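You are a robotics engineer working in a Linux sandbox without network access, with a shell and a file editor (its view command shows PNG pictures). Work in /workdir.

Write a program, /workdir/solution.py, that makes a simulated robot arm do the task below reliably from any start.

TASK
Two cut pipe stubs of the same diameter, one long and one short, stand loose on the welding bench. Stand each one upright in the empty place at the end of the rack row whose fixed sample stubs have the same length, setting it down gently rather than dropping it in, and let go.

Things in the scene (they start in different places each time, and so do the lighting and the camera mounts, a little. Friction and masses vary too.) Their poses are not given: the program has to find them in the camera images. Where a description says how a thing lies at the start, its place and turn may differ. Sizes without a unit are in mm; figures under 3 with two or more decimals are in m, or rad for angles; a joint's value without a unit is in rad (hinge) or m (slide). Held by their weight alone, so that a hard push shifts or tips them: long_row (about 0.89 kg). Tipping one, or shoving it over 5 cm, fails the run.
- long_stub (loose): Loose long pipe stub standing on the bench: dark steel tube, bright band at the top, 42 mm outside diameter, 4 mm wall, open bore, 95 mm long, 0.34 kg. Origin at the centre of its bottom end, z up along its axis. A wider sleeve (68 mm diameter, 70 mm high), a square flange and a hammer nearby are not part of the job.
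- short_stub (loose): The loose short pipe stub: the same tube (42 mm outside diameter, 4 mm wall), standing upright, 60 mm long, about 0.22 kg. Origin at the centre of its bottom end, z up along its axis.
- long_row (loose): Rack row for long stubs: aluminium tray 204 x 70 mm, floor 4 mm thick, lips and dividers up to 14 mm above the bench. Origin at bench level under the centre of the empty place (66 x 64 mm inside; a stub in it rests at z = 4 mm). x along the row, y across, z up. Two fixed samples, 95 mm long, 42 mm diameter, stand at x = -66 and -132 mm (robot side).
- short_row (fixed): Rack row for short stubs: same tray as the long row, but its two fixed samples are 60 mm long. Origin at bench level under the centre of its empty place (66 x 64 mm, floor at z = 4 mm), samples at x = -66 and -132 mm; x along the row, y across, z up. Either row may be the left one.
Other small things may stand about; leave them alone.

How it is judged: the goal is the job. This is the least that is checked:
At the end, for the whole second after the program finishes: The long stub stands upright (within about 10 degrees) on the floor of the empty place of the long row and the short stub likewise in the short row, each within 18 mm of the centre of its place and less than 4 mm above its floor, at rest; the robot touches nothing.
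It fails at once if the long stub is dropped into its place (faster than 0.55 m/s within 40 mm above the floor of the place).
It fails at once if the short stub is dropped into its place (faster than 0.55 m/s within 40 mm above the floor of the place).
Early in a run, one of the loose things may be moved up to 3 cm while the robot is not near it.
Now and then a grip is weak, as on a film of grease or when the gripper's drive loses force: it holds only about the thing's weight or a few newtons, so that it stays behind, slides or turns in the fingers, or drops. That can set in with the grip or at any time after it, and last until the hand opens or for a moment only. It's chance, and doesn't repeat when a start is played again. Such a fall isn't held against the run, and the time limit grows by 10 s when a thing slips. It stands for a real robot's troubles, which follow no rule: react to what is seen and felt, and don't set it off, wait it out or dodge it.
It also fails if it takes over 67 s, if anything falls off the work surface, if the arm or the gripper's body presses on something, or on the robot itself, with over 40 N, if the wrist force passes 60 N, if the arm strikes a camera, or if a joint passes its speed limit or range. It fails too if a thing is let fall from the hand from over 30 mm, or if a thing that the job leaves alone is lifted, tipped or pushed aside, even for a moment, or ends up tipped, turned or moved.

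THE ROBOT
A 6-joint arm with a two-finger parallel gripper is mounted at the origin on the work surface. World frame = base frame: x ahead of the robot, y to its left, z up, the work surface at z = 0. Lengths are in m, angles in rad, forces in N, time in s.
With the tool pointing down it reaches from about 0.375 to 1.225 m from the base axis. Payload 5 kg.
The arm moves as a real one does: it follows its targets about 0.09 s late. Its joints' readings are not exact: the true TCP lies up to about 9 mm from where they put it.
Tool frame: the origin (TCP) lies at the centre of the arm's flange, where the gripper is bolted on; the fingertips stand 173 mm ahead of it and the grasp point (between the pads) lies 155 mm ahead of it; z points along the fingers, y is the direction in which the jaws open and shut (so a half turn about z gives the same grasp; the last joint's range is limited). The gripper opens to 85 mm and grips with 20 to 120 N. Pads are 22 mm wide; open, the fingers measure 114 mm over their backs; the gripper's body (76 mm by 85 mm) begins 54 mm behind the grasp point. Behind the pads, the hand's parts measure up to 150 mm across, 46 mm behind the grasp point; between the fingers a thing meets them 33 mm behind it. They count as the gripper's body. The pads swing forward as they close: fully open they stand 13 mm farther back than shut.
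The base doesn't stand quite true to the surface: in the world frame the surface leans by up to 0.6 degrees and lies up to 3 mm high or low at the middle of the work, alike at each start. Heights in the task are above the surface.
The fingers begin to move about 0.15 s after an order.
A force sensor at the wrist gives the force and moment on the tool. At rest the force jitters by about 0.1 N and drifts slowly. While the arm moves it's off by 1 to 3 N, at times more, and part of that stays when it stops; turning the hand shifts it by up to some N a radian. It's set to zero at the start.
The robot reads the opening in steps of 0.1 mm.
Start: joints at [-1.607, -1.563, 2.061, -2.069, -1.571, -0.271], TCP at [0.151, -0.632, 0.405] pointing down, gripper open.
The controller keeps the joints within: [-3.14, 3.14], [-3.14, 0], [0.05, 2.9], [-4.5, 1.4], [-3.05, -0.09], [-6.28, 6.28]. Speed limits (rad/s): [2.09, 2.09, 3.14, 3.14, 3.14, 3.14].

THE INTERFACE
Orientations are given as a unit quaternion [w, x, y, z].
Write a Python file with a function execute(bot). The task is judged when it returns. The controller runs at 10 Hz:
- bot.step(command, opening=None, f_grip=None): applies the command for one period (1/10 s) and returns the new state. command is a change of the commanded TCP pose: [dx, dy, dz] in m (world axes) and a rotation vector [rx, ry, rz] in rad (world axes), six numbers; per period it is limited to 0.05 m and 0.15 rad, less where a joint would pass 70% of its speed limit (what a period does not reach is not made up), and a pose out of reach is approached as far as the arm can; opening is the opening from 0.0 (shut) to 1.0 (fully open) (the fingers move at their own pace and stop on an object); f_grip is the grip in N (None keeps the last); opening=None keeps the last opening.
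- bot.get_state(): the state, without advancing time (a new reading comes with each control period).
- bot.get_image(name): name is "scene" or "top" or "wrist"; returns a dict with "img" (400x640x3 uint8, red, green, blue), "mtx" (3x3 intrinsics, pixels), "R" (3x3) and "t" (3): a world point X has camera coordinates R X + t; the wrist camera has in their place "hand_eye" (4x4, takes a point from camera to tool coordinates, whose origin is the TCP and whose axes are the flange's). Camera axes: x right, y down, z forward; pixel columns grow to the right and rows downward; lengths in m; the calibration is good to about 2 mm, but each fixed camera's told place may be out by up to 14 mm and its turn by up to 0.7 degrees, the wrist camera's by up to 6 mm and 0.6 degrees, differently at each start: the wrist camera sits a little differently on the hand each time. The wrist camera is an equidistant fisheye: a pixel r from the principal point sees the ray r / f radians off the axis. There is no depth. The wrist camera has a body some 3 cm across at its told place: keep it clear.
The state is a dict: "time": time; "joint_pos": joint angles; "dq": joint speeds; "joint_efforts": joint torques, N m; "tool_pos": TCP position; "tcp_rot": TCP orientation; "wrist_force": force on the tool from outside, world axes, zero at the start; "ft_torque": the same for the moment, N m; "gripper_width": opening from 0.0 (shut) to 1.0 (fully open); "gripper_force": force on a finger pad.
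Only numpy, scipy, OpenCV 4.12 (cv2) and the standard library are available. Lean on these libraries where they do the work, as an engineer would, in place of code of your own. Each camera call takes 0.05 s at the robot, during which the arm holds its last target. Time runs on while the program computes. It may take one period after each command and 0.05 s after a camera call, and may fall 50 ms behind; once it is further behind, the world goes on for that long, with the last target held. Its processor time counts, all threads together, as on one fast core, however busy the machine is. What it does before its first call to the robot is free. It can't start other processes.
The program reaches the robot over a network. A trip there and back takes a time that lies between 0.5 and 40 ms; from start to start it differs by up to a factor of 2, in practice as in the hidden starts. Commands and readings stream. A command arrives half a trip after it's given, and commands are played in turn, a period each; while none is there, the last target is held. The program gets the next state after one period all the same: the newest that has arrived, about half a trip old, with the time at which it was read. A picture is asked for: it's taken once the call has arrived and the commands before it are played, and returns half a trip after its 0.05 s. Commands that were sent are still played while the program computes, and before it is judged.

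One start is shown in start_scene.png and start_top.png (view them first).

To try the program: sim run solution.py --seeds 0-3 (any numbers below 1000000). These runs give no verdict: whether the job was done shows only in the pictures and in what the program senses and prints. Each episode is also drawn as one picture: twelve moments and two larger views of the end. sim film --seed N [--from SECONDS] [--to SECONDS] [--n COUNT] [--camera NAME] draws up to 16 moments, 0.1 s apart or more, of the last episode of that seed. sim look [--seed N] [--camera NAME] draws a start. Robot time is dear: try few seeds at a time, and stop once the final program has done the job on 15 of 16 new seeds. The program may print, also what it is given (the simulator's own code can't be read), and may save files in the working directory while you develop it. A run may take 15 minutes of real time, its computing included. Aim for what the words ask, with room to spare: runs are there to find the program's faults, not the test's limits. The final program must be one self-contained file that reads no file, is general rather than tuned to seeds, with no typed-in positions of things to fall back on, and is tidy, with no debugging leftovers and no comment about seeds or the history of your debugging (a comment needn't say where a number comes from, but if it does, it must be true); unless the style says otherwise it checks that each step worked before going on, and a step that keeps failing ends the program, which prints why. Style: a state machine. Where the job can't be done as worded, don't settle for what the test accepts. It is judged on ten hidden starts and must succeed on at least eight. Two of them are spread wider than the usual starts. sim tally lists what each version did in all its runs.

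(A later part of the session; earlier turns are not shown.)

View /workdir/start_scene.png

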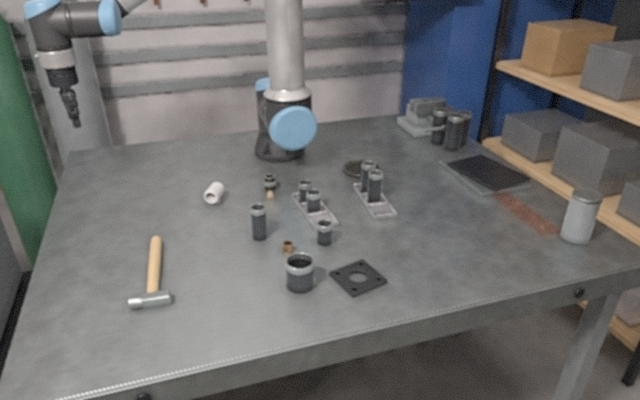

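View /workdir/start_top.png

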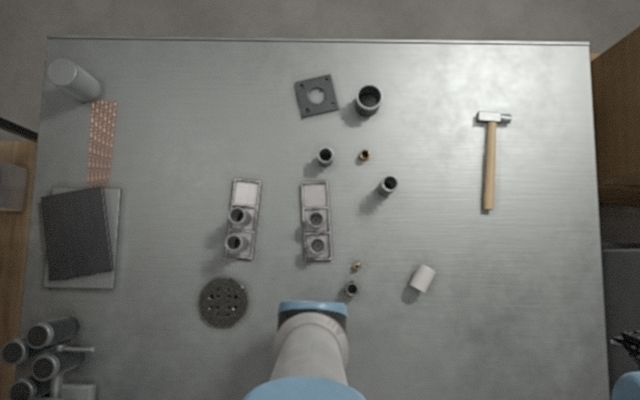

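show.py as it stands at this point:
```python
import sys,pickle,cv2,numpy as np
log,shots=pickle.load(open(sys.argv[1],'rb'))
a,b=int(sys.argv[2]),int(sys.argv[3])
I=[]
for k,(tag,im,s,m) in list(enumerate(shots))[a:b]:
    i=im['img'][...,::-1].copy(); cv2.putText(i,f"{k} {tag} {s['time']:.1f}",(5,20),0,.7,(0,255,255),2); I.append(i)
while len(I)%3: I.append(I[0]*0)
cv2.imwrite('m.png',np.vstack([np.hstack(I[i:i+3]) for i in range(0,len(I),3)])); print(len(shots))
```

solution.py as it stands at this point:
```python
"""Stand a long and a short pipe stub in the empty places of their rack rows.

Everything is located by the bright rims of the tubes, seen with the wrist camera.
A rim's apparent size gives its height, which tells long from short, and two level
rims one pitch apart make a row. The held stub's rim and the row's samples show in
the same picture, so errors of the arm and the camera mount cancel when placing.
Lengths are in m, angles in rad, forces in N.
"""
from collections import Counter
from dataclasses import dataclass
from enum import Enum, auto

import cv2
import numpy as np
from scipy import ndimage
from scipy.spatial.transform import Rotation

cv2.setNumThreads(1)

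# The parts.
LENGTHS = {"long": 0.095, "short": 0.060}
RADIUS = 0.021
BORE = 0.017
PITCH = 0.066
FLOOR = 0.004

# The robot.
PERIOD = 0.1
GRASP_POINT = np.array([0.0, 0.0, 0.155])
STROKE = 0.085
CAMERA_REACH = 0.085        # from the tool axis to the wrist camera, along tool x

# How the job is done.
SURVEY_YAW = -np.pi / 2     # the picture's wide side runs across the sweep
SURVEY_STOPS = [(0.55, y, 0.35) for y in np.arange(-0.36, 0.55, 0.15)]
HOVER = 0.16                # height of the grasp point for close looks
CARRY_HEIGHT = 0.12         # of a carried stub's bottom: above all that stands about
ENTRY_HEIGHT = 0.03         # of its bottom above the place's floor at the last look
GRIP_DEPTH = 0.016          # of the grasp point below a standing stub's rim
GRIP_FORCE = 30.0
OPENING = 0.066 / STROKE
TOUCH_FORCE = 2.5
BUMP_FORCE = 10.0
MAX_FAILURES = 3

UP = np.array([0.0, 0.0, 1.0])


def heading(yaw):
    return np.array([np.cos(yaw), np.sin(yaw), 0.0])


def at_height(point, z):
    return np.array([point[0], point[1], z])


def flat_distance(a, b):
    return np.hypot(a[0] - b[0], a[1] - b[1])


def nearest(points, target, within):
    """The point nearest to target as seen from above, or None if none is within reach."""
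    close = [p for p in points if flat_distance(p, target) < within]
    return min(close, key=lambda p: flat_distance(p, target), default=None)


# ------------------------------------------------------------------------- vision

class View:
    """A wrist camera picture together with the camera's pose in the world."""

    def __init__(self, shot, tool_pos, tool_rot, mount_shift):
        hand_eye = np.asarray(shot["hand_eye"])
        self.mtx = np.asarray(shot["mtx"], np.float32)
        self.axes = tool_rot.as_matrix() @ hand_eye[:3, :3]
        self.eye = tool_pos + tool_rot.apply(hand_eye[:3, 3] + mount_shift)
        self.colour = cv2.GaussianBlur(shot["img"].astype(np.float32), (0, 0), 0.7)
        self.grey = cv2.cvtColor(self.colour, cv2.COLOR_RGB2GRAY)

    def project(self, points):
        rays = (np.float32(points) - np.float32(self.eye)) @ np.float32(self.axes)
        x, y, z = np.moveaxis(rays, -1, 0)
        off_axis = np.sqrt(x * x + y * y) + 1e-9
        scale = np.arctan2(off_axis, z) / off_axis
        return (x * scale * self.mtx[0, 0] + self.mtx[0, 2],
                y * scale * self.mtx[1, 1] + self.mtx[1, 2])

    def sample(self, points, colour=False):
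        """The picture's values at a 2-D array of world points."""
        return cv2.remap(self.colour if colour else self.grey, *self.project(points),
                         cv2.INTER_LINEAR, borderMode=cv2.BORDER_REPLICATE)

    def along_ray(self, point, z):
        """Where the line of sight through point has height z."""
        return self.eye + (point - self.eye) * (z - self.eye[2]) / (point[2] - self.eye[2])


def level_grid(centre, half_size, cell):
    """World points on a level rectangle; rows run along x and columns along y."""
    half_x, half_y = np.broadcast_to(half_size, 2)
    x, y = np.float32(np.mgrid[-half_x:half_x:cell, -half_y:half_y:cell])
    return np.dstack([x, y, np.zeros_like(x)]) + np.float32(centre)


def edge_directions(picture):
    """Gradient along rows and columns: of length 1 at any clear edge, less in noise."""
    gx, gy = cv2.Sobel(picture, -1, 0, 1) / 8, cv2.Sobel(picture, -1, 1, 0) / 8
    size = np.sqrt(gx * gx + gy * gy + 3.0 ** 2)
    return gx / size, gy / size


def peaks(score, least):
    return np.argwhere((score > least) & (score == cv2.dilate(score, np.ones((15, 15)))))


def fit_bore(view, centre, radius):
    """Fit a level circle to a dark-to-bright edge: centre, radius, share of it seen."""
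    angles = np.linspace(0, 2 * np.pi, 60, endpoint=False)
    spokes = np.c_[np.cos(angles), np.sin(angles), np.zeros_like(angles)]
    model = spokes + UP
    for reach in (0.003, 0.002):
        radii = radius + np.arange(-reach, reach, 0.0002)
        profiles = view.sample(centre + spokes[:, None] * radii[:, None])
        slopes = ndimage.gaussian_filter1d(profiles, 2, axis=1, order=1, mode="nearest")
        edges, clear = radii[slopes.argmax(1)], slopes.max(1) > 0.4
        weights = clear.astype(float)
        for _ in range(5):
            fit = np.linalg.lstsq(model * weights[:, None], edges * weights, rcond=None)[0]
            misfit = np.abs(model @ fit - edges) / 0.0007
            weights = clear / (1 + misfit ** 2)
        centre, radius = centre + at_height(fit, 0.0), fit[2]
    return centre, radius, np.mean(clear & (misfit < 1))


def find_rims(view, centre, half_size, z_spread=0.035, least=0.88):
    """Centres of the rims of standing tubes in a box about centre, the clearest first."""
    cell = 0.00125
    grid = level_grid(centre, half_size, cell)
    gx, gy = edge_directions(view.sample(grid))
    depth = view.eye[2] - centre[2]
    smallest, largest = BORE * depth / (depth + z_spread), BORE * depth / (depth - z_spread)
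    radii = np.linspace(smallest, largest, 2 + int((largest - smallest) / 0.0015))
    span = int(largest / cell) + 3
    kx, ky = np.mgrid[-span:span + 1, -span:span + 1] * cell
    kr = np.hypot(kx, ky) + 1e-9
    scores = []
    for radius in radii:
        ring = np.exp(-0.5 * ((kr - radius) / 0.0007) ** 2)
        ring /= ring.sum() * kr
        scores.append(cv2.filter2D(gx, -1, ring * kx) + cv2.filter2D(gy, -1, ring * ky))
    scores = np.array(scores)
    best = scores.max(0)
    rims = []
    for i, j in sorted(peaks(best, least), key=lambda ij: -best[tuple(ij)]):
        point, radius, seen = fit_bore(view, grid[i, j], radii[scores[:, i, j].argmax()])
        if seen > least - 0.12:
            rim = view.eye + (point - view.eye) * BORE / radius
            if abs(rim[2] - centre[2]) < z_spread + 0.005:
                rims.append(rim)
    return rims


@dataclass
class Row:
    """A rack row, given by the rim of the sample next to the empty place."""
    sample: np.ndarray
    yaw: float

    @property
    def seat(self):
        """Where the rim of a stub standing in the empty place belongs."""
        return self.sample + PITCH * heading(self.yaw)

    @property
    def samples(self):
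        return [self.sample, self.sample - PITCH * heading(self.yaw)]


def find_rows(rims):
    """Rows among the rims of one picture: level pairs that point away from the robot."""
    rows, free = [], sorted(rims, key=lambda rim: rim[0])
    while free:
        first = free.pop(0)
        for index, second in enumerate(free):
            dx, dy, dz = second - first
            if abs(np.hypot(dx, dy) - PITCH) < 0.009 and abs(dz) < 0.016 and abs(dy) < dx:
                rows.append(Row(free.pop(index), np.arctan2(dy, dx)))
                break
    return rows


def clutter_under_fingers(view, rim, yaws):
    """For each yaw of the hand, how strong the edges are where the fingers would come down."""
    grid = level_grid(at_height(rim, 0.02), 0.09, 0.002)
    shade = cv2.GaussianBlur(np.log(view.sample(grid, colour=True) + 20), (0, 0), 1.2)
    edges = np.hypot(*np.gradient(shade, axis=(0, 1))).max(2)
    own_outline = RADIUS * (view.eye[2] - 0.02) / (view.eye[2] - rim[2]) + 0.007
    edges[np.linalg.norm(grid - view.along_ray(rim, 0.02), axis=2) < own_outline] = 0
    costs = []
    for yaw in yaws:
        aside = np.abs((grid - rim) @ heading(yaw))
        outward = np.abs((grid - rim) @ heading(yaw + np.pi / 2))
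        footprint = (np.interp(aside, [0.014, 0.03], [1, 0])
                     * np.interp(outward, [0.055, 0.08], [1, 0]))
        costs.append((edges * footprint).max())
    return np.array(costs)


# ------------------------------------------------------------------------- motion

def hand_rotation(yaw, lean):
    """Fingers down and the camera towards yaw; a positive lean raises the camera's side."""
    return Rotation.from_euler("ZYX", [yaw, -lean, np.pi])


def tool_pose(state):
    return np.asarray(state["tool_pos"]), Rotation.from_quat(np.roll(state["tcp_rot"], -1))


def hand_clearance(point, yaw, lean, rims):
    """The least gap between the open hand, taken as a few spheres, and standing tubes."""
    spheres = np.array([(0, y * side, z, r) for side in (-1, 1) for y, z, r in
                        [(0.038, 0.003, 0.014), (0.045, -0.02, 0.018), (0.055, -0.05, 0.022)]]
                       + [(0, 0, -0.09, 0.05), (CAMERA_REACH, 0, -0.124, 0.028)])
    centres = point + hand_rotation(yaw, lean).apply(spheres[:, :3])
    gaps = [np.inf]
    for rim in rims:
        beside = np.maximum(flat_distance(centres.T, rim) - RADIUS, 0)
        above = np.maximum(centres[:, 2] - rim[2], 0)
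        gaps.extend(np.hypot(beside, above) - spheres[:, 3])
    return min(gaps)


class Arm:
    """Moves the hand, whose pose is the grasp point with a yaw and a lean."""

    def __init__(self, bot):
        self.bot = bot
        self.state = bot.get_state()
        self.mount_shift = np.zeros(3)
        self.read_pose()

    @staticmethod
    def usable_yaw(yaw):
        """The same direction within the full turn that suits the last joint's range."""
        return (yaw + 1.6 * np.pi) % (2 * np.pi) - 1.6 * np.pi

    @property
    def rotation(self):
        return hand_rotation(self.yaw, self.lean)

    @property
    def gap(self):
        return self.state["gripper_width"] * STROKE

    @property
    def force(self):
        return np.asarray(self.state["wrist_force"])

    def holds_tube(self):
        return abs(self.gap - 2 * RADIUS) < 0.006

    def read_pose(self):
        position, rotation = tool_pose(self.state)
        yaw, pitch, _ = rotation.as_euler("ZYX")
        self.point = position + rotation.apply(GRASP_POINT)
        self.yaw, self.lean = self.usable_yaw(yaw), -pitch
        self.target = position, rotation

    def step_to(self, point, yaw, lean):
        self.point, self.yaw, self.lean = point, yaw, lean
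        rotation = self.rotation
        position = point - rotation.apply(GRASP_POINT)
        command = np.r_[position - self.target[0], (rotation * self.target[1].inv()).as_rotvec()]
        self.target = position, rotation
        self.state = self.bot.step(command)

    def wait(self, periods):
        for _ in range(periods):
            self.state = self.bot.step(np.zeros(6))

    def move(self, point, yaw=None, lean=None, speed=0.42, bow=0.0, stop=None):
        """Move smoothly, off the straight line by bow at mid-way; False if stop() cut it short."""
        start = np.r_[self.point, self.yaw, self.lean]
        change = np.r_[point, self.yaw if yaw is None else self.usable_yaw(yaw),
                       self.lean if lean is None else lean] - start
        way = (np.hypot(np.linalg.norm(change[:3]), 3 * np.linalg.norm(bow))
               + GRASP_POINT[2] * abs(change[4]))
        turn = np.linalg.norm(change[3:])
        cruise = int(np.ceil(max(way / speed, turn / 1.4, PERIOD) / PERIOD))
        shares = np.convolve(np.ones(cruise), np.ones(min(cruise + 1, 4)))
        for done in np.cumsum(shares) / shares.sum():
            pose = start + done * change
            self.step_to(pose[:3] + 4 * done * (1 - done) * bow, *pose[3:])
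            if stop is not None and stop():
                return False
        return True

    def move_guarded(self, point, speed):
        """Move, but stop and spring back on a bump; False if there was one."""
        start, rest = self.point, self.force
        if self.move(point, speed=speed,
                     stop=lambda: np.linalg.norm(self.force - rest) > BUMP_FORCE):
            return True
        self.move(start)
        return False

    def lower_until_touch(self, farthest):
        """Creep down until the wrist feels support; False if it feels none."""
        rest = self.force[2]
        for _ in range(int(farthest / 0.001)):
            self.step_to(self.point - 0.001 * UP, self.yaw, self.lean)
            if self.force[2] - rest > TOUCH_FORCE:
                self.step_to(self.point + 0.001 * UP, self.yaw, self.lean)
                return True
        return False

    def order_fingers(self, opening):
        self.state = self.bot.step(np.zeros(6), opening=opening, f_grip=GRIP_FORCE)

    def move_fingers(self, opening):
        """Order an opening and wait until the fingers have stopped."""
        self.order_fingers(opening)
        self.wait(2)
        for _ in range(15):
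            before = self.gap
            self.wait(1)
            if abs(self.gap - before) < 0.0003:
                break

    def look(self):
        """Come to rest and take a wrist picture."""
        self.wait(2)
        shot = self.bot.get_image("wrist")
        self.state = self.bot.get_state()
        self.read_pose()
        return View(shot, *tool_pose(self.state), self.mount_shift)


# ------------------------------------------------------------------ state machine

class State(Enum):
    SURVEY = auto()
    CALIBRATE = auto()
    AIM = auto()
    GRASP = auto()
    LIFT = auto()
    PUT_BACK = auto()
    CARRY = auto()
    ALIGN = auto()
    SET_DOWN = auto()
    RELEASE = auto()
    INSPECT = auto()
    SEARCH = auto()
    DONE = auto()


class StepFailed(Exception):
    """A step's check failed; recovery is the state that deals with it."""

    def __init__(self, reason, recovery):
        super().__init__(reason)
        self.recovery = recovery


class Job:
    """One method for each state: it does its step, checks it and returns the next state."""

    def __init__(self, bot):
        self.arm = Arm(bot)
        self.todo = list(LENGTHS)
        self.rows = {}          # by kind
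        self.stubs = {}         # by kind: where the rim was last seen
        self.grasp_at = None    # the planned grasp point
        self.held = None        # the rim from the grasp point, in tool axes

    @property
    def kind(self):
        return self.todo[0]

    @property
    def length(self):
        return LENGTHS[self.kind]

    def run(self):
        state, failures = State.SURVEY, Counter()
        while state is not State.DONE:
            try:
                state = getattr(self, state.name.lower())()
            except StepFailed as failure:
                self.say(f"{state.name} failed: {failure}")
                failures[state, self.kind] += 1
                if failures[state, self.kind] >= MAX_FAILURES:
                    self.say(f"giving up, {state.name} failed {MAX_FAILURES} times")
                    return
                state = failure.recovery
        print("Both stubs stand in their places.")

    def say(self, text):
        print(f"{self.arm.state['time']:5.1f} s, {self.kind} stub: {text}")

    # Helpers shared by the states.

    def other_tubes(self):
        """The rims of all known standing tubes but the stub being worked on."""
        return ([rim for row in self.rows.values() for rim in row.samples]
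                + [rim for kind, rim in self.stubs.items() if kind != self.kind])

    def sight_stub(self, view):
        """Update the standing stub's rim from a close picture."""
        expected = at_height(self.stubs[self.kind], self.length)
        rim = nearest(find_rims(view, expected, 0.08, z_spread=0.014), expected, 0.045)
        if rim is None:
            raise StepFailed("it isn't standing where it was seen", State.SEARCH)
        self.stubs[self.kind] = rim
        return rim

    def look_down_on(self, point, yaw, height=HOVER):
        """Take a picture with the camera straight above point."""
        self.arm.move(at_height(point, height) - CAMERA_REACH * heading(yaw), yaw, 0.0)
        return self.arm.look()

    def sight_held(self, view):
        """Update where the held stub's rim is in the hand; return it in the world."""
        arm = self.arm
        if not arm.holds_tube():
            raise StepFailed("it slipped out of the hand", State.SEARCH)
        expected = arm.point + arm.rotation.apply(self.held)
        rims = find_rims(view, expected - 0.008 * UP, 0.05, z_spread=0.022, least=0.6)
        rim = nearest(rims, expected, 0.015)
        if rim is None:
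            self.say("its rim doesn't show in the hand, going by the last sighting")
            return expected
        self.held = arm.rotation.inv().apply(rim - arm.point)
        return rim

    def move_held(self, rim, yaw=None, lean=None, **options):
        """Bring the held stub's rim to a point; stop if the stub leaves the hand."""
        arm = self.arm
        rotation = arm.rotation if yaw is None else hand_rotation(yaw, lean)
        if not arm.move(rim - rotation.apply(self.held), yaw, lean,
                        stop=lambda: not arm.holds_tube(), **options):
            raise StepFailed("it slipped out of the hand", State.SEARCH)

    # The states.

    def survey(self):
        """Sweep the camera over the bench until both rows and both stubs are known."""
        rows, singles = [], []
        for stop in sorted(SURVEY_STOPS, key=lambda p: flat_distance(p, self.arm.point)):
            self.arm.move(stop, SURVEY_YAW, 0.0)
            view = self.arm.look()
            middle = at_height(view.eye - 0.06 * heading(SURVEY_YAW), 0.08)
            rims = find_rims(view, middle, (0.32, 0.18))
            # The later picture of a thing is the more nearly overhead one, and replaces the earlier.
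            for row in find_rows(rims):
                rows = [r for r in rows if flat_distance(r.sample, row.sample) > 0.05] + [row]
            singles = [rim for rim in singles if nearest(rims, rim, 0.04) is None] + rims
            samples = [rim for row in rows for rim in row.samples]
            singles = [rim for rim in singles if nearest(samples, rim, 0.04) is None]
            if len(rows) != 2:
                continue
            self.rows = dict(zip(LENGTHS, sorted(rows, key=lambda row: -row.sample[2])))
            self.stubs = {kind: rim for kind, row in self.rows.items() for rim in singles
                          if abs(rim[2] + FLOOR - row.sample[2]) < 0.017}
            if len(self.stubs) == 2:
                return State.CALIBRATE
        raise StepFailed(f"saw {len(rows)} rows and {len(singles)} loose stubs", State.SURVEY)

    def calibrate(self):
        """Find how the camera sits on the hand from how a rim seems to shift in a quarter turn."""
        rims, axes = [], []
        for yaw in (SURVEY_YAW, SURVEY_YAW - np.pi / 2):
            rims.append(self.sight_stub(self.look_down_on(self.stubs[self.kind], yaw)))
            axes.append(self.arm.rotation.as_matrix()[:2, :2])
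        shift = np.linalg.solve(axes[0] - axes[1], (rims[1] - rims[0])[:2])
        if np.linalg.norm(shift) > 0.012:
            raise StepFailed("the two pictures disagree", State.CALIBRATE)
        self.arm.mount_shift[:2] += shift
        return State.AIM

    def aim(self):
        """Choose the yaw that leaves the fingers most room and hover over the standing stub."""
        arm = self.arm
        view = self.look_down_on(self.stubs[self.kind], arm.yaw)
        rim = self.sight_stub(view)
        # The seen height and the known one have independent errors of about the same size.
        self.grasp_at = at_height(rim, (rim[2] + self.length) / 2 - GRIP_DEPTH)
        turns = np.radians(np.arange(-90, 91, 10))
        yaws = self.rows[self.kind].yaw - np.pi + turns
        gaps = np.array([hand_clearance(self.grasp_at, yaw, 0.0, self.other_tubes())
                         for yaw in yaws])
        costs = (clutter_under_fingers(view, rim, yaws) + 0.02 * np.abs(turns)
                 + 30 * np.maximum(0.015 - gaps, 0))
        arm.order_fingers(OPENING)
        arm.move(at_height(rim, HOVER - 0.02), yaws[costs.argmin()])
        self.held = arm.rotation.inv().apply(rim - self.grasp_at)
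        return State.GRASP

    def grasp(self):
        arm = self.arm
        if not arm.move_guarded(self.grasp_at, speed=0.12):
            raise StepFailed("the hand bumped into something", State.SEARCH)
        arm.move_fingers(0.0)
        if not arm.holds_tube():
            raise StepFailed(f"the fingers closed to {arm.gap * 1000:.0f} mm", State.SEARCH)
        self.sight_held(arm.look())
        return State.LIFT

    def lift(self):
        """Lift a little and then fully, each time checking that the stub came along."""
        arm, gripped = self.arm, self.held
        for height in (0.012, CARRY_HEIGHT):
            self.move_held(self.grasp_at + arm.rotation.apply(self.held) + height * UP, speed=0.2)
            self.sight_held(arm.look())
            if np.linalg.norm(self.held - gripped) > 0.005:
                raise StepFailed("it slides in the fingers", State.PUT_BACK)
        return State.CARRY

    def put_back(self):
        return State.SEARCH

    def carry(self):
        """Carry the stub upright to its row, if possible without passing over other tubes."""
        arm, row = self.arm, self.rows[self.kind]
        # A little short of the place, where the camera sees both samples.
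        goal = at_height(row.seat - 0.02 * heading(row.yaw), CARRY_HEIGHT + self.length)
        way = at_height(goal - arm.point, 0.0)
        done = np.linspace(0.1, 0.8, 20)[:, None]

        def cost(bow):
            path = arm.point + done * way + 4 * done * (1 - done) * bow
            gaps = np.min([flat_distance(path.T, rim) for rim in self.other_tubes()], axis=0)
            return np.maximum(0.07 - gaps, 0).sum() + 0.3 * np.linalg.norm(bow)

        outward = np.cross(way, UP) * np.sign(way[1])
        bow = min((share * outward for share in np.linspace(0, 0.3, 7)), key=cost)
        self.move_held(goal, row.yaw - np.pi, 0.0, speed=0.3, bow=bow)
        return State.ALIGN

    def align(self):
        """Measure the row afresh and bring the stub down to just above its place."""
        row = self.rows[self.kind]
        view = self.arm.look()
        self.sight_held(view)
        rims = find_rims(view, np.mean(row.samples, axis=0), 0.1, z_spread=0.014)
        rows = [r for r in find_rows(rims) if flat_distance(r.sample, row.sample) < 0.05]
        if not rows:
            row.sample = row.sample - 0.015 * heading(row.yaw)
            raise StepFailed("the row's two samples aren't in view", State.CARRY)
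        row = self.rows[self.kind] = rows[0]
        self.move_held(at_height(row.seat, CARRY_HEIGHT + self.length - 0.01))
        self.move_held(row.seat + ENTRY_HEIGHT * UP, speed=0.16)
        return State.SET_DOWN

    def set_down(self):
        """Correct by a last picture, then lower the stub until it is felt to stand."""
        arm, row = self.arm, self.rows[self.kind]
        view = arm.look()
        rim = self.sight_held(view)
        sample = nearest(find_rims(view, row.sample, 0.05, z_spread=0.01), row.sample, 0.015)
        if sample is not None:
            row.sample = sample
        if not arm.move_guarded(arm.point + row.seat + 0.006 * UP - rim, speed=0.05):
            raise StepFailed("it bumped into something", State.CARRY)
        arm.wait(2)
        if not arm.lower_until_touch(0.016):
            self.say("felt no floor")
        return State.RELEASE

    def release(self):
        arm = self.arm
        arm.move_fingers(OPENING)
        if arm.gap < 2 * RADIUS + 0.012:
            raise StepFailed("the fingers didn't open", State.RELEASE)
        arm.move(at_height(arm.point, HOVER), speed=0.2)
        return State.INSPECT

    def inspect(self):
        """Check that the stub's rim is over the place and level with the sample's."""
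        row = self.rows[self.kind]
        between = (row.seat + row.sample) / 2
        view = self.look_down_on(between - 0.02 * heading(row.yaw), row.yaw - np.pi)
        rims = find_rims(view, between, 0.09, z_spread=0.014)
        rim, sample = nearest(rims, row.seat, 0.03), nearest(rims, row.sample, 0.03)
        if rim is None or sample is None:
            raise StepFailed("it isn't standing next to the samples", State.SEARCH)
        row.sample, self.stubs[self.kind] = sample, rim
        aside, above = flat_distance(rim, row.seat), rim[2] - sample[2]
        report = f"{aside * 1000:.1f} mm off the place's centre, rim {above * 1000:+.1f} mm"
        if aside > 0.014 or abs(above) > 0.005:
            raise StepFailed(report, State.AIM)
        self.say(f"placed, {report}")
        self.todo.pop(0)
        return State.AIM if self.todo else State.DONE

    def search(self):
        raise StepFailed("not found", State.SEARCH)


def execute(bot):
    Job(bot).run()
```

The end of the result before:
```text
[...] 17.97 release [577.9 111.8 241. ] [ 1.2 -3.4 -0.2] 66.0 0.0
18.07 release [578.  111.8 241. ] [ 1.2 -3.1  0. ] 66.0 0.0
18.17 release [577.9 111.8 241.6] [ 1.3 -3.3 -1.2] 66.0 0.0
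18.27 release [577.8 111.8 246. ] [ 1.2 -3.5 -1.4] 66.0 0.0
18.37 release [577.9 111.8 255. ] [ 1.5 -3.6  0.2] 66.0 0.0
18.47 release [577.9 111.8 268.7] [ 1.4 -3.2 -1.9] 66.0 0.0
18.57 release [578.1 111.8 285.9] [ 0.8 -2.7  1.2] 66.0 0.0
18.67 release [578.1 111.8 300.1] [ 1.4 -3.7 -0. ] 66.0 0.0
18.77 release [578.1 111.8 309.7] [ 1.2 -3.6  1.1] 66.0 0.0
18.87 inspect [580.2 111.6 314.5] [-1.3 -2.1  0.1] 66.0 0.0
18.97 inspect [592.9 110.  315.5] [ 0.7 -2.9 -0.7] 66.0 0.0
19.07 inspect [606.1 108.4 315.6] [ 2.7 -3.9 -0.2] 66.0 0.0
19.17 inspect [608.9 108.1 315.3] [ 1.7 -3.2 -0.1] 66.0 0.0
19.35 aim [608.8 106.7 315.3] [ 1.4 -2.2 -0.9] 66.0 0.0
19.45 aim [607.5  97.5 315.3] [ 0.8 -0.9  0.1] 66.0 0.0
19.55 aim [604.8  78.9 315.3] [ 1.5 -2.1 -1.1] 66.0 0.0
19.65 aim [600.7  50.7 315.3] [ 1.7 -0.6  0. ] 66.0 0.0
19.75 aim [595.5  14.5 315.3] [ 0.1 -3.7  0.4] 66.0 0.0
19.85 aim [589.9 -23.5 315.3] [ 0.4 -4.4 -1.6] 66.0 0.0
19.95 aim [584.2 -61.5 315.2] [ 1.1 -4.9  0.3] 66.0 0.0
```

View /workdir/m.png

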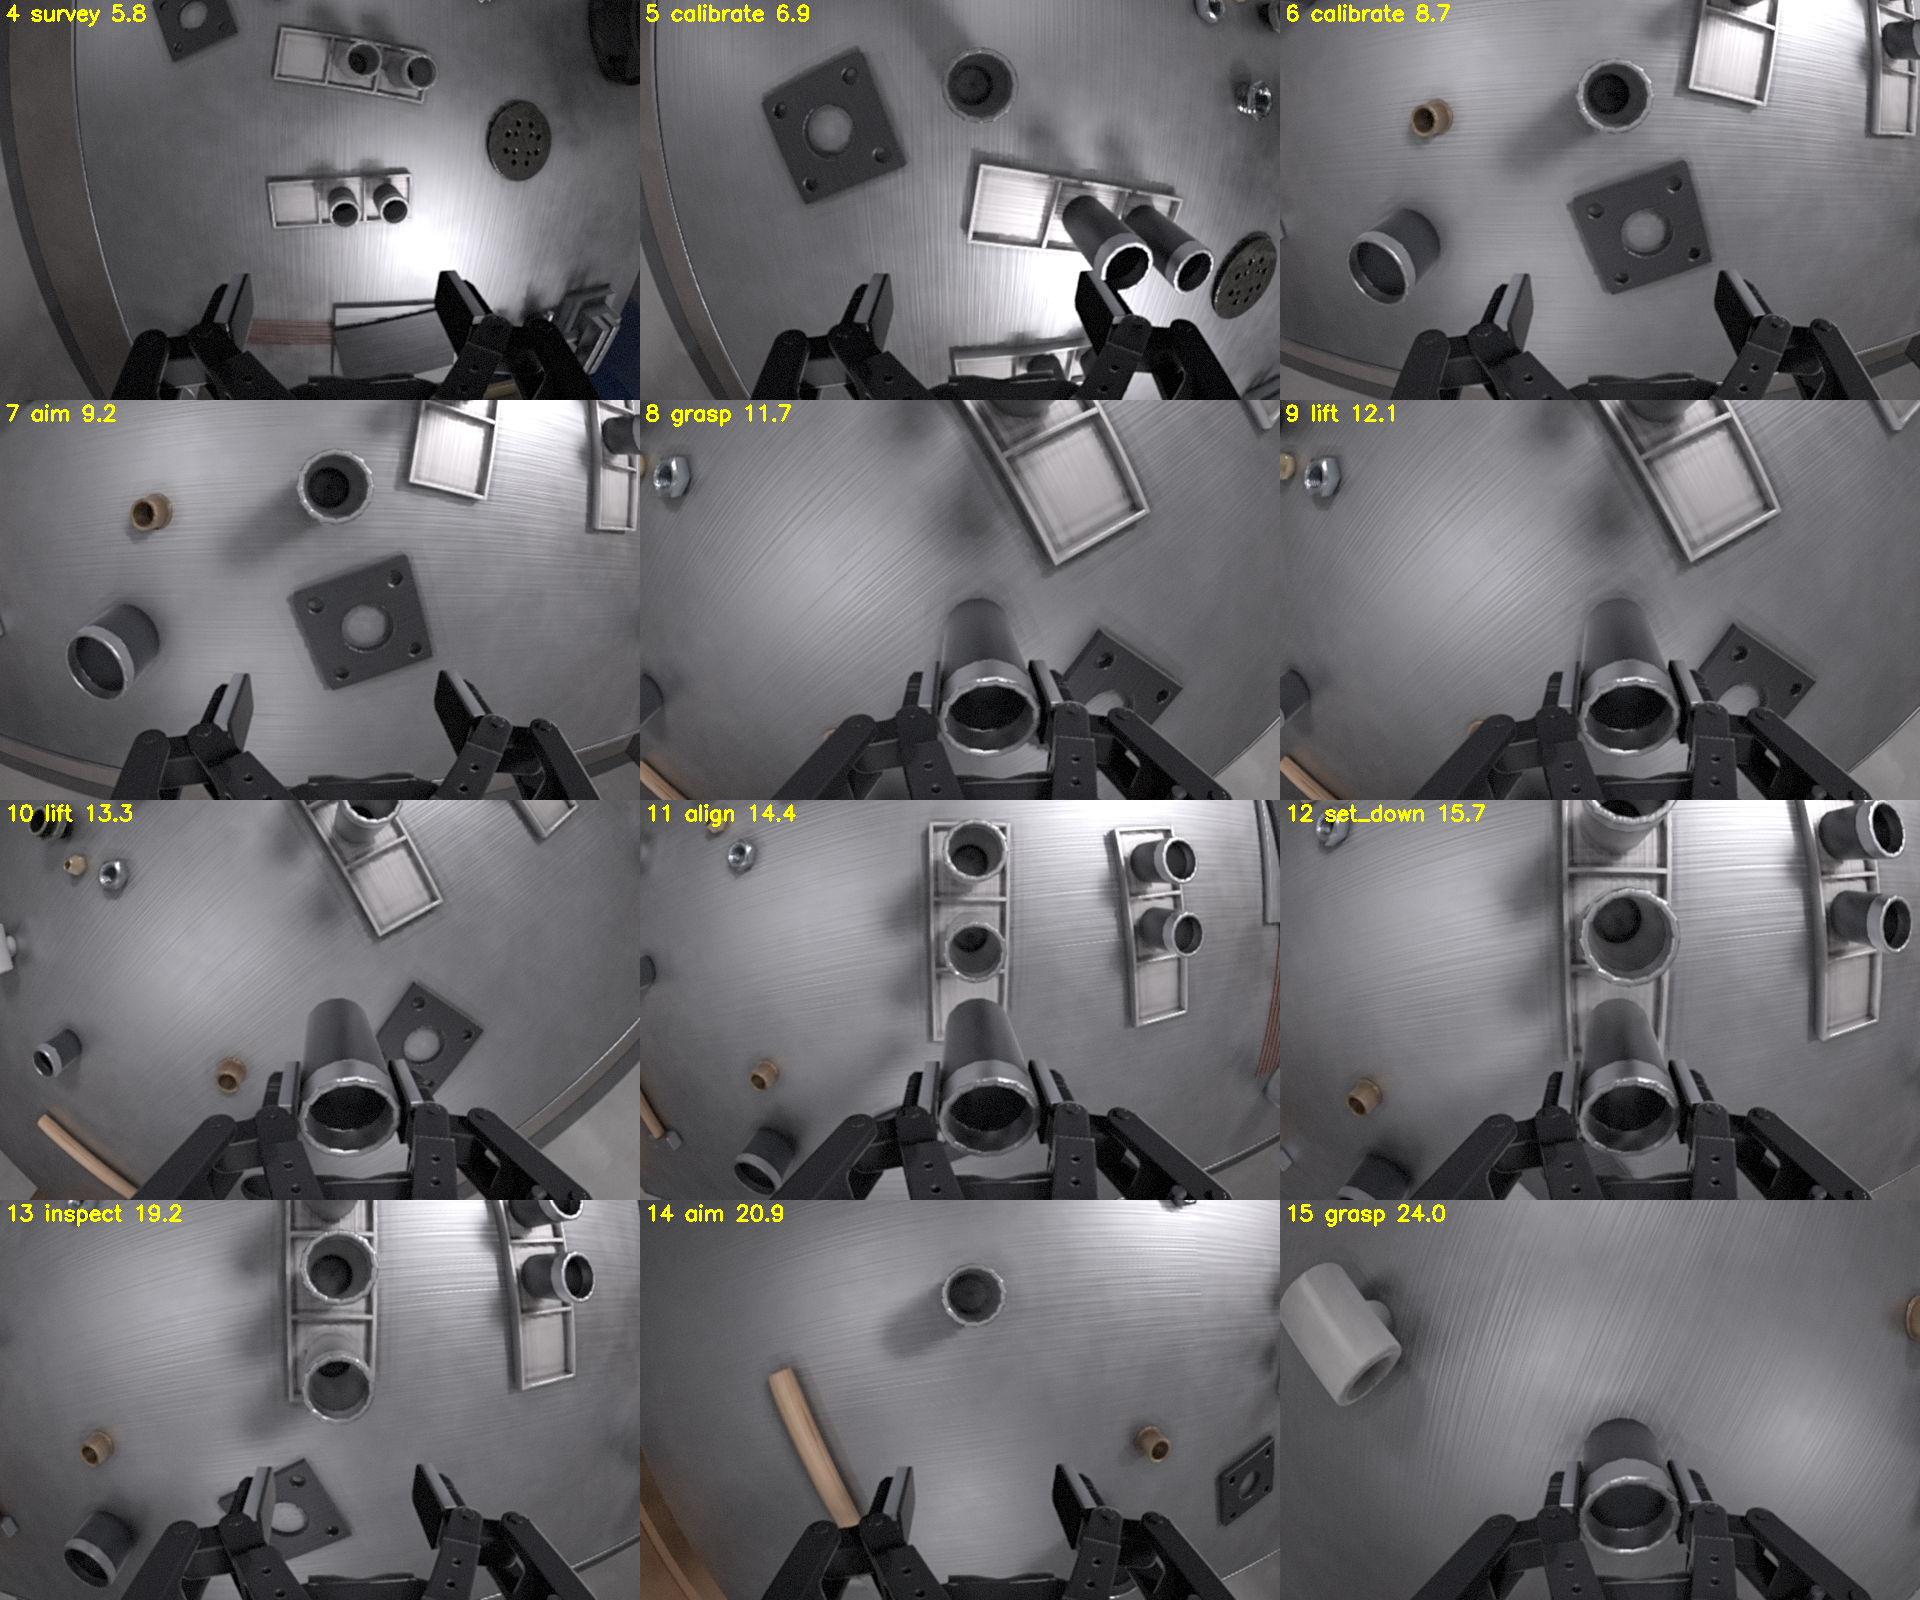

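```bash
cd /workdir; cat > hook_lay.py <<'E'
def hook(job,rec):
    def lift():
        arm=job.arm; L=job.length; p=job.grasp_at.copy()
        arm.move(p+0.03*UP,speed=.1)
        yaw=-np.pi+(0.6 if job.kind=='long' else -2.6); lean=0.8
        arm.move(arm.point,yaw); 
        h=(L+job.held[2])*np.cos(lean)+RADIUS*np.sin(lean)+0.004
        arm.move(at_height(p,h+0.02),yaw,lean); arm.move(at_height(p,h),speed=.03)
        arm.move_fingers(1.0); arm.move(at_height(p,.2)); 
        for y in (-np.pi,-np.pi/2):
            for d in (0.0,0.12):
                job.look_down_on(p+d*heading(y),y,.30)
        job.look_down_on(p,yaw+np.pi,.16)
        arm.move(at_height(p,.025)-hand_rotation(yaw+np.pi,-.55).apply([0,0,.09]),yaw+np.pi,-.55); arm.look()
        arm.move(at_height(p,.2),lean=0.)
        job.todo.pop(0)
        return State.AIM if job.todo else State.DONE
    job.lift=lift
E
cat solution.py harness_tail.py hook_lay.py > dev.py; sim run dev.py --seeds 5-6
cat > margins.py <<'E'
import sys,pickle,solution as S,numpy as np
np.set_printoptions(precision=2,suppress=True)
op=S.peaks; of=S.fit_bore
for f in sys.argv[1:]:
  log,shots=pickle.load(open(f,'rb'))
  for tag,im,s,m in shots:
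    v=S.View(im,*S.tool_pose(s),m); sc=[];se=[]
    def pk(b,l):
        p=op(b,l); sc.extend(sorted([b[tuple(i)] for i in p],reverse=True)); return p
    def fb(*a):
        r=of(*a); se.append(r[2]); return r
    S.peaks=pk;S.fit_bore=fb
    if tag in('grasp','lift'): continue
    S.find_rims(v,S.at_height(v.eye,.08),.2 if tag=='survey' else .1,least=.78)
    print(tag,' '.join(f'{a:.2f}/{b:.2f}' for a,b in zip(sc,se)))
E
python3 margins.py data/run_*.pkl
```

```text
seed 5: ran (9.17 s, 0.29 s of it while the program computed)
  peaks (forces smoothed over 0.04 s; joint_speed as a share of its limit): {'wrist_N': 1.78, 'joint_speed': 0.34}
  printed:
      7.9 s, long stub: CALIBRATE failed: it isn't standing where it was seen
      7.9 s, long stub: SEARCH failed: not found
      7.9 s, long stub: SEARCH failed: not found
      7.9 s, long stub: SEARCH failed: not found
      7.9 s, long stub: giving up, SEARCH failed 3 times
    survey@5.8 {'long': ([ 543.9, -374.7,   57.7]), 'short': ([ 543.9, -374.7,   57.7])}{'long': (([426.5, 323.4,  78.1]), -5), 'short': (([471.8, 170.2,  55.9]), -8)} | calibrate@7.9 [0. 0. 0.] | search@7.9  | search@7.9  | search@7.9 
    data/run_d3ccd2.pkl
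seed 6: ran (50.44 s, 0.33 s of it while the program computed)
  peaks (forces smoothed over 0.04 s; joint_speed as a share of its limit): {'wrist_N': 30.63, 'joint_speed': 0.65}
  printed:
    Both stubs stand in their places.
    survey@5.9 {'long': ([ 577.1, -301.4,  102. ]), 'short': ([ 523.5, -158.1,   61.2])}{'long': (([430.1, 189.3, 100.1]), -3), 'short': (([466.7, 386.9,  59.9]), -5)} | calibrate@9.5 [-0.4 -2.7  0. ] | aim@10.6 [ -0.    0.  -22.2] | grasp@12.2 [  0.4   0.9 -20.1] | lift@26.2 [  0.4   0.9 -20.1] | aim@30.4 [ -0.    0.  -21.1] | grasp@32.2 [  0.7   1.  -20.8] | lift@49.1 [  0.7   1.  -20.8]
    data/run_a72aca.pkl
seed 5 drawn, picture: /workdir/pics/film_8_5.png
seed 6 drawn, picture: /workdir/pics/film_8_6.png
2 run
survey 0.99/0.98
survey 0.99/1.00 0.93/0.77
survey 0.99/1.00 0.85/0.68 0.78/0.62
survey 0.99/1.00 0.99/1.00 0.98/1.00 0.87/0.73
survey 0.99/1.00 0.99/1.00 0.98/1.00 0.98/1.00
calibrate 0.96/0.93
calibrate 0.98/0.98
aim 0.98/0.97
align 0.97/1.00 0.97/0.98
set_down 0.93/0.92
inspect 0.96/0.87 0.95/0.98
aim 0.97/1.00
align 0.98/0.97 0.97/1.00
set_down 0.96/0.95
inspect 0.97/0.98 0.97/1.00
survey 0.98/1.00
survey 0.99/1.00 0.99/1.00 0.85/0.47
survey 0.99/1.00 0.90/0.50 0.83/0.62 0.80/0.40
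survey 0.92/0.65 0.92/0.67 0.79/0.58
survey 0.97/1.00
calibrate 0.97/1.00
calibrate 0.98/1.00
aim 0.97/1.00
aim 0.98/1.00
survey 0.98/0.97
survey 0.98/0.98 0.91/0.75
survey 0.98/1.00 0.81/0.57 0.78/0.52
survey 0.99/1.00 0.99/1.00 0.97/1.00 0.81/0.68
survey 1.00/1.00 0.98/1.00 0.98/1.00 0.87/0.68 0.79/0.33
calibrate 0.95/0.97
```

```bash
cd /workdir; python3 show.py data/run_d3ccd2.pkl 0 6; cp m.png m0.png; python3 - <<'E'
import pickle,glob,solution as S,numpy as np,cv2
np.set_printoptions(precision=0,suppress=True)
for f in glob.glob('data/run_*'):
  print(f)
  for tag,im,s,m in pickle.load(open(f,'rb'))[1]:
    if tag!='survey': continue
    v=S.View(im,*S.tool_pose(s),m)
    print('  ',v.eye*1e3,*[r*1e3 for r in S.find_rims(v,S.at_height(v.eye+[0,.06,0],.08),(.32,.22),z_spread=.045)])
sh=[x for x in pickle.load(open('data/run_a72aca.pkl','rb'))[1] if x[0]=='lift']
I=[x[1]['img'][...,::-1] for x in sh]
cv2.imwrite('m.png',np.vstack([np.hstack(I[i:i+3]) for i in range(0,len(I),3)]))
E
```

View /workdir/m0.png

View /workdir/m.png

```text
6
data/run_d3ccd2.pkl
   [ 558. -445.  474.] [ 544. -371.   52.]
   [ 558. -295.  474.] [ 544. -375.   57.] [574. -23.  74.]
   [ 558. -145.  474.] [574. -36.  90.]
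   [558.   5. 474.] [469. 177.  45.] [400. 188.  42.] [574. -38.  93.]
   [558. 155. 474.] [426. 324.  78.] [357. 329.  77.] [405. 180.  54.] [472. 170.  55.]
data/run_a72aca.pkl
   [ 558. -445.  474.] [ 576. -298.   97.]
   [ 558. -295.  474.] [ 577. -301.  102.] [ 522. -153.   55.]
   [ 558. -145.  474.] [ 524. -158.   62.]
   [558.   5. 474.] [355. 201.  86.] [427. 195.  93.]
   [558. 155. 474.] [359. 193.  92.] [398. 393.  55.] [430. 189. 100.] [467. 387.  60.]
data/run_214537676.pkl
   [ 558. -445.  474.] [ 461. -293.   56.]
   [ 558. -295.  474.] [ 462. -298.   56.]
   [ 558. -145.  474.] [603.   2.  95.]
   [558.   5. 474.] [442. 140.  89.] [510. 128.  97.] [614.  13.  96.]
   [558. 155. 474.] [457. 320.  50.] [525. 322.  56.] [445. 135.  97.] [511. 125.  98.]
```

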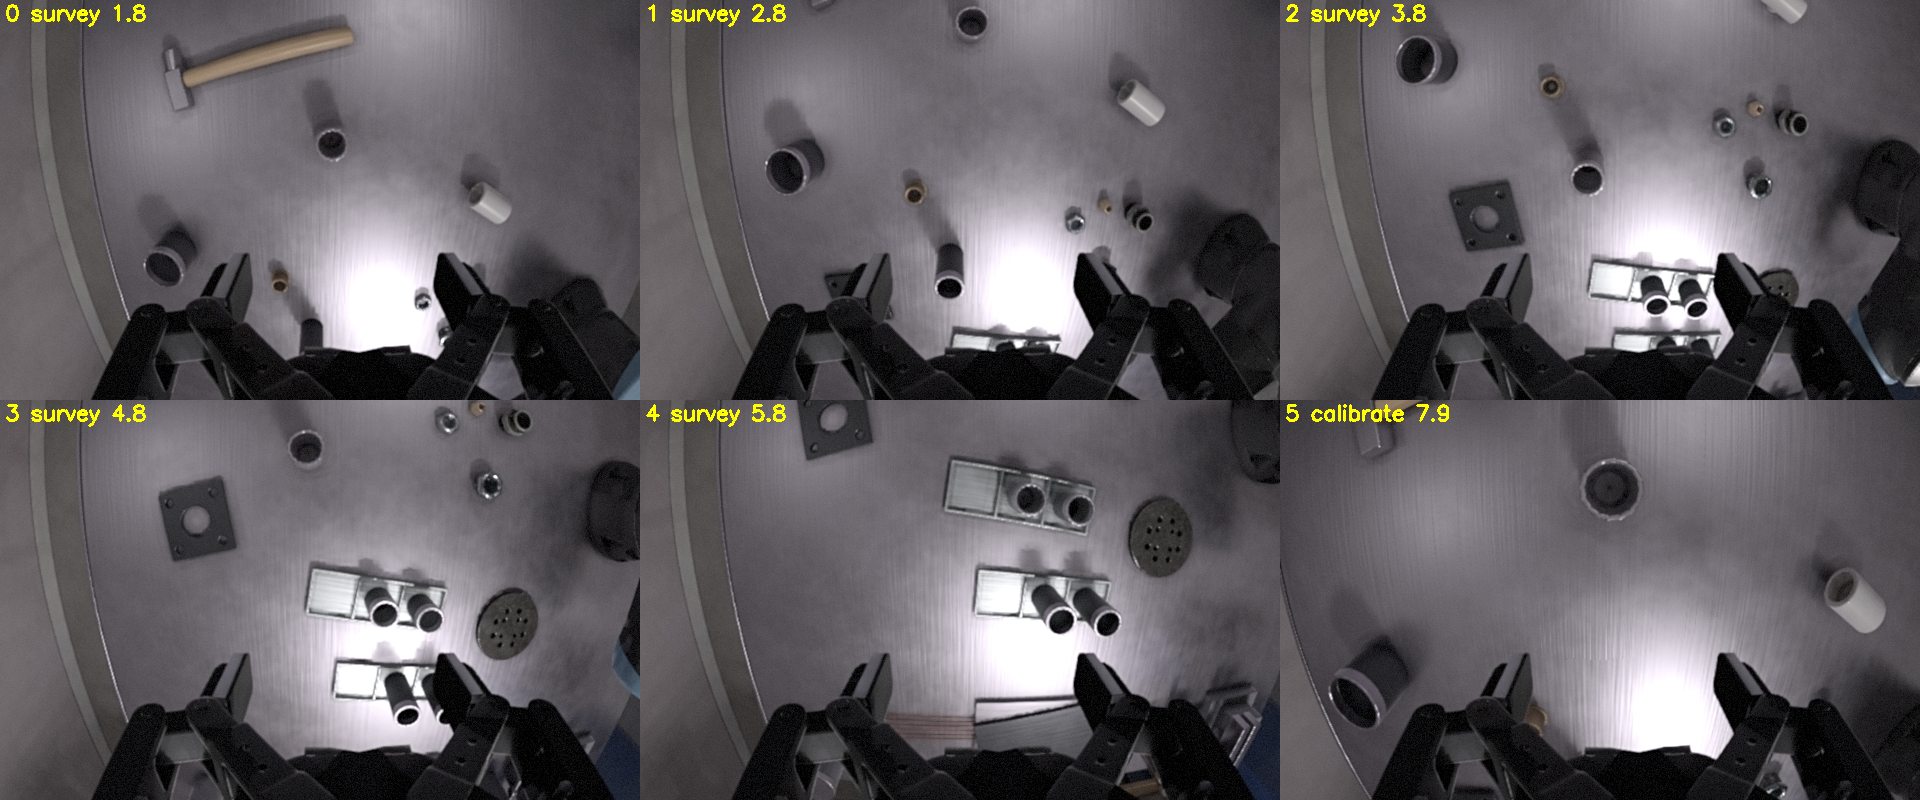

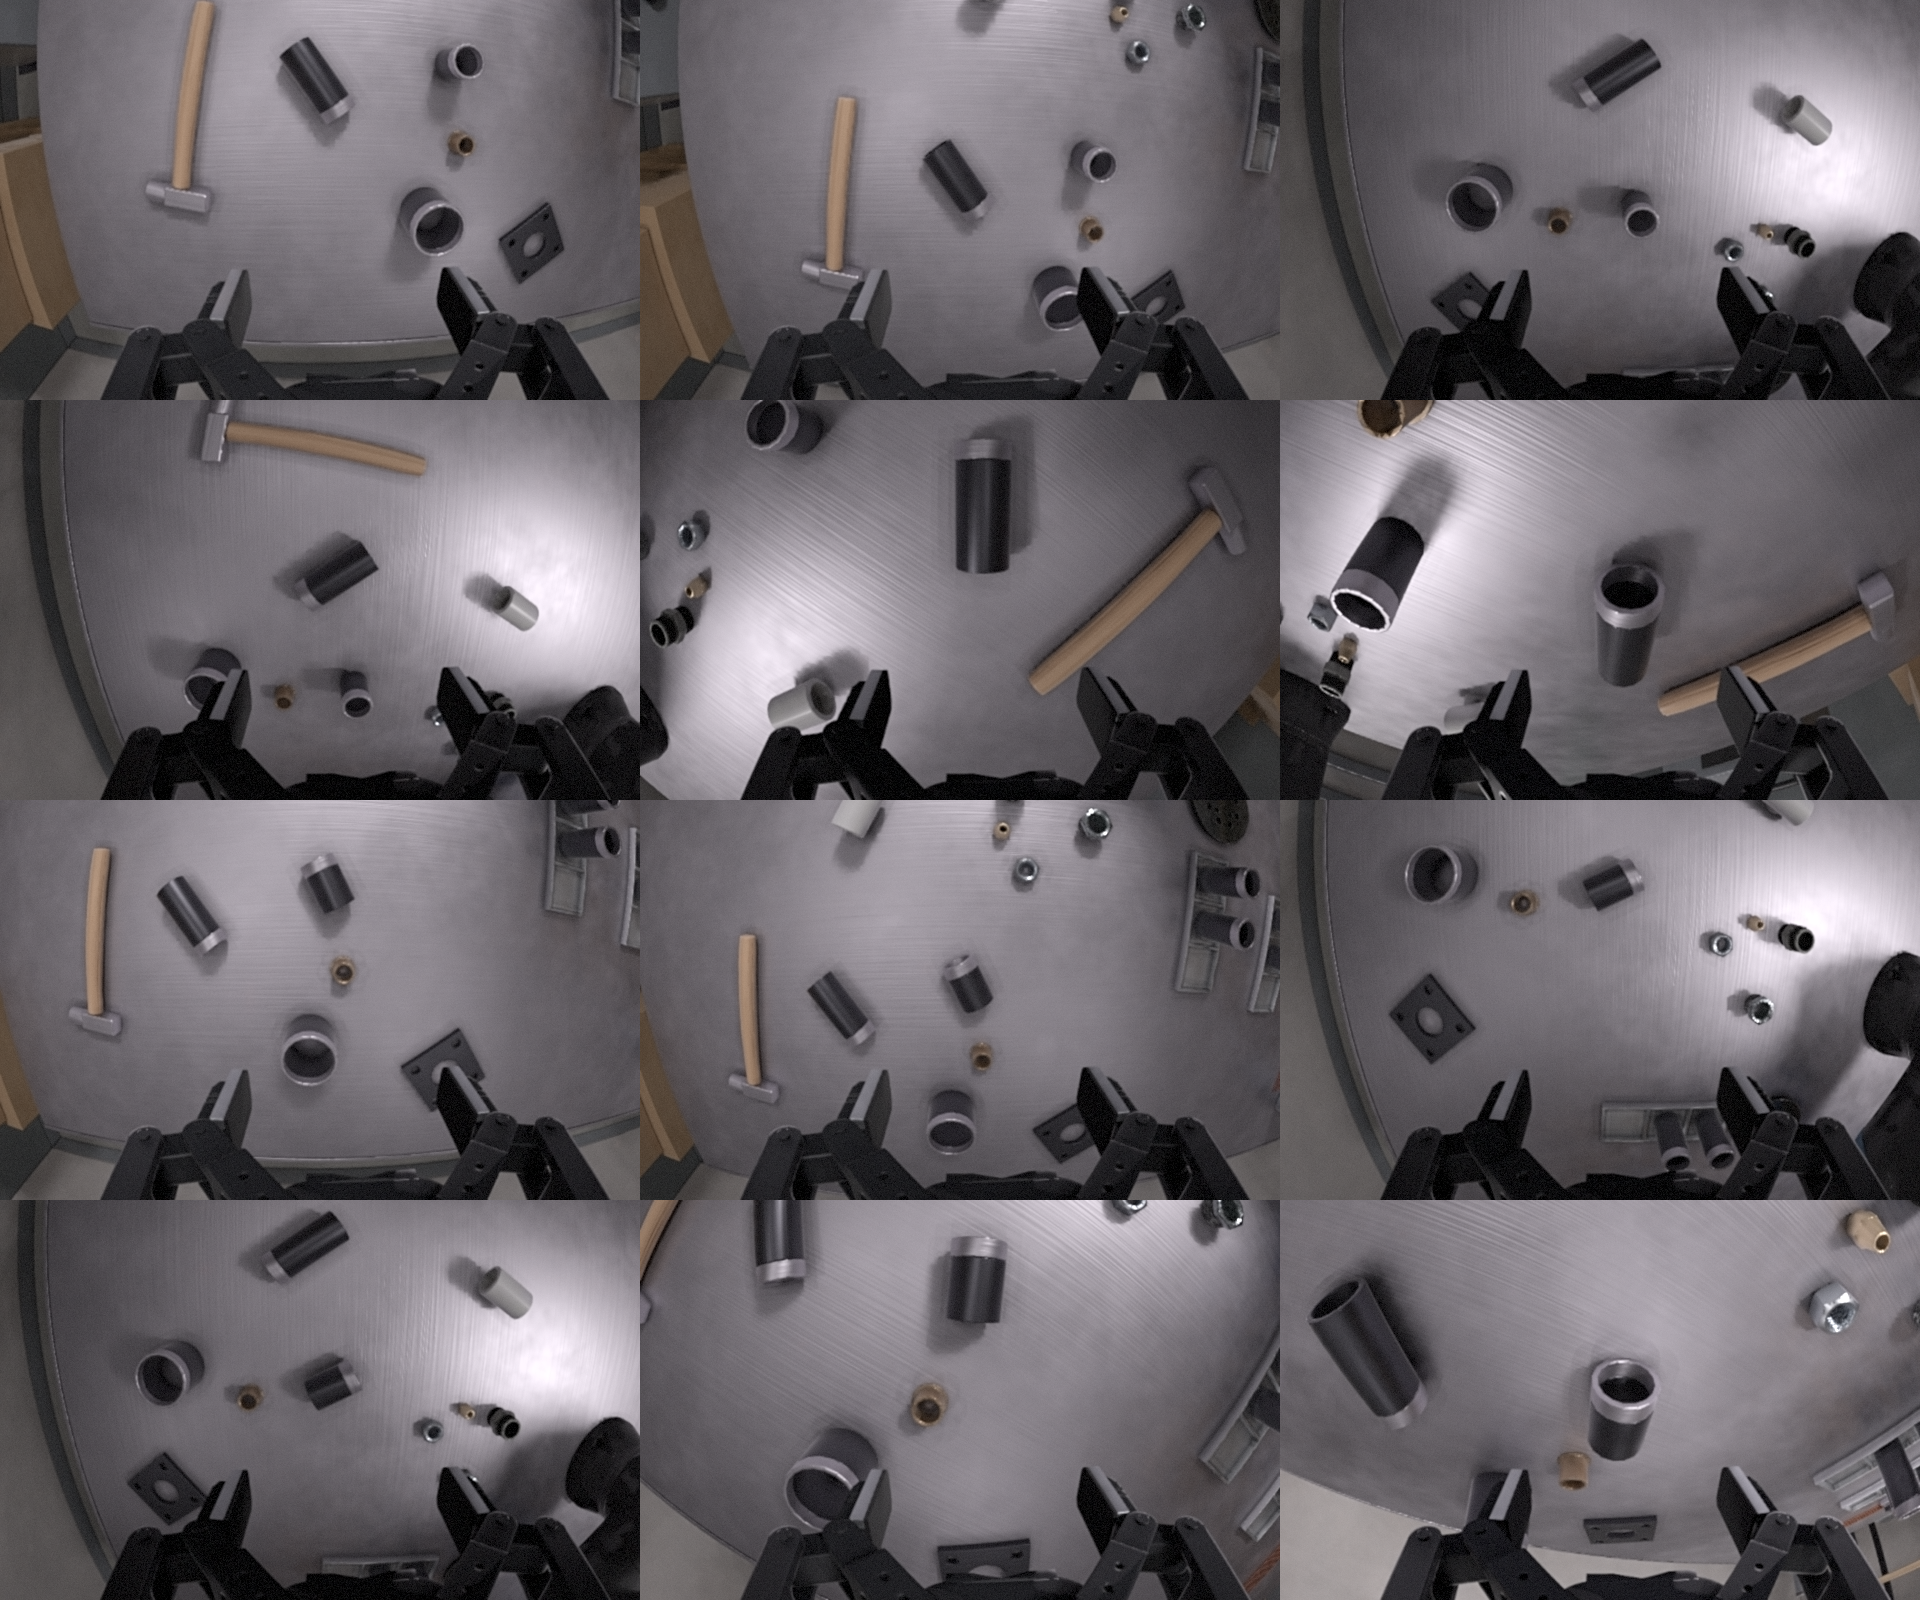

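```bash
cd /workdir; python3 - <<'E'
import pickle,glob,numpy as np,types
np.set_printoptions(precision=0,suppress=True)
src=open('solution.py').read()
import sys
for g in (1,1.6,2.2):
  S=types.ModuleType('S'); sys.modules['S']=S
  exec(src.replace('edges, clear = radii[slopes.argmax(1)]',f'edges, clear = radii[ndimage.gaussian_filter1d(profiles**{g}, 2, axis=1, order=1, mode="nearest").argmax(1)]'),S.__dict__)
  print('gamma',g)
  for f in glob.glob('data/run_*'):
    o=[]
    for tag,im,s,m in pickle.load(open(f,'rb'))[1]:
      if tag in('lift','grasp'): continue
      v=S.View(im,*S.tool_pose(s),m)
      R=S.find_rims(v,S.at_height(v.eye+[0,.06,0],.08),(.32,.22),z_spread=.045) if tag=='survey' else S.find_rims(v,S.at_height(v.eye,.08),.1)
      o.append(tag[:3]+':'+','.join(f'{r[2]*1e3:.0f}' for r in sorted(R,key=lambda r:r[1])))
    print('  ',*o)
E
```

```text
gamma 1
   sur:52 sur:57,74 sur:90 sur:93,45,42 sur:55,54,78,77 cal:65
   sur:97 sur:102,55 sur:62 sur:93,86 sur:100,92,60,55 cal:107 cal:107 aim:107 aim:70
   sur:56 sur:56 sur:95 sur:96,97,89 sur:98,97,50,56 cal:104 cal:103 aim:103 ali:105,106 set:106 ins:105,107 aim:69 ali:72,72 set:73 ins:73,73
gamma 1.6
   sur:61 sur:64,91 sur:96 sur:99,54,55 sur:64,63,89,89 cal:67
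   sur:104 sur:107,65 sur:68 sur:104,97 sur:105,100,64,64 cal:109 cal:108 aim:109 aim:72
   sur:64 sur:63 sur:102 sur:103,104,98 sur:105,102,61,66 cal:105 cal:105 aim:104 ali:107,108 set:108 ins:107,109 aim:70 ali:74,75 set:74 ins:75,75
gamma 2.2
   sur:67 sur:69,98 sur:101 sur:104,61,63 sur:69,68,95,95 cal:69
   sur:110 sur:111,70 sur:73 sur:109,103 sur:108,105,68,70 cal:110 cal:110 aim:110 aim:74
   sur:70 sur:69 sur:108 sur:108,109,105 sur:109,107,68,72 cal:106 cal:106 aim:106 ali:110,110 set:110 ins:108,110 aim:72 ali:75,76 set:75 ins:76,76
```

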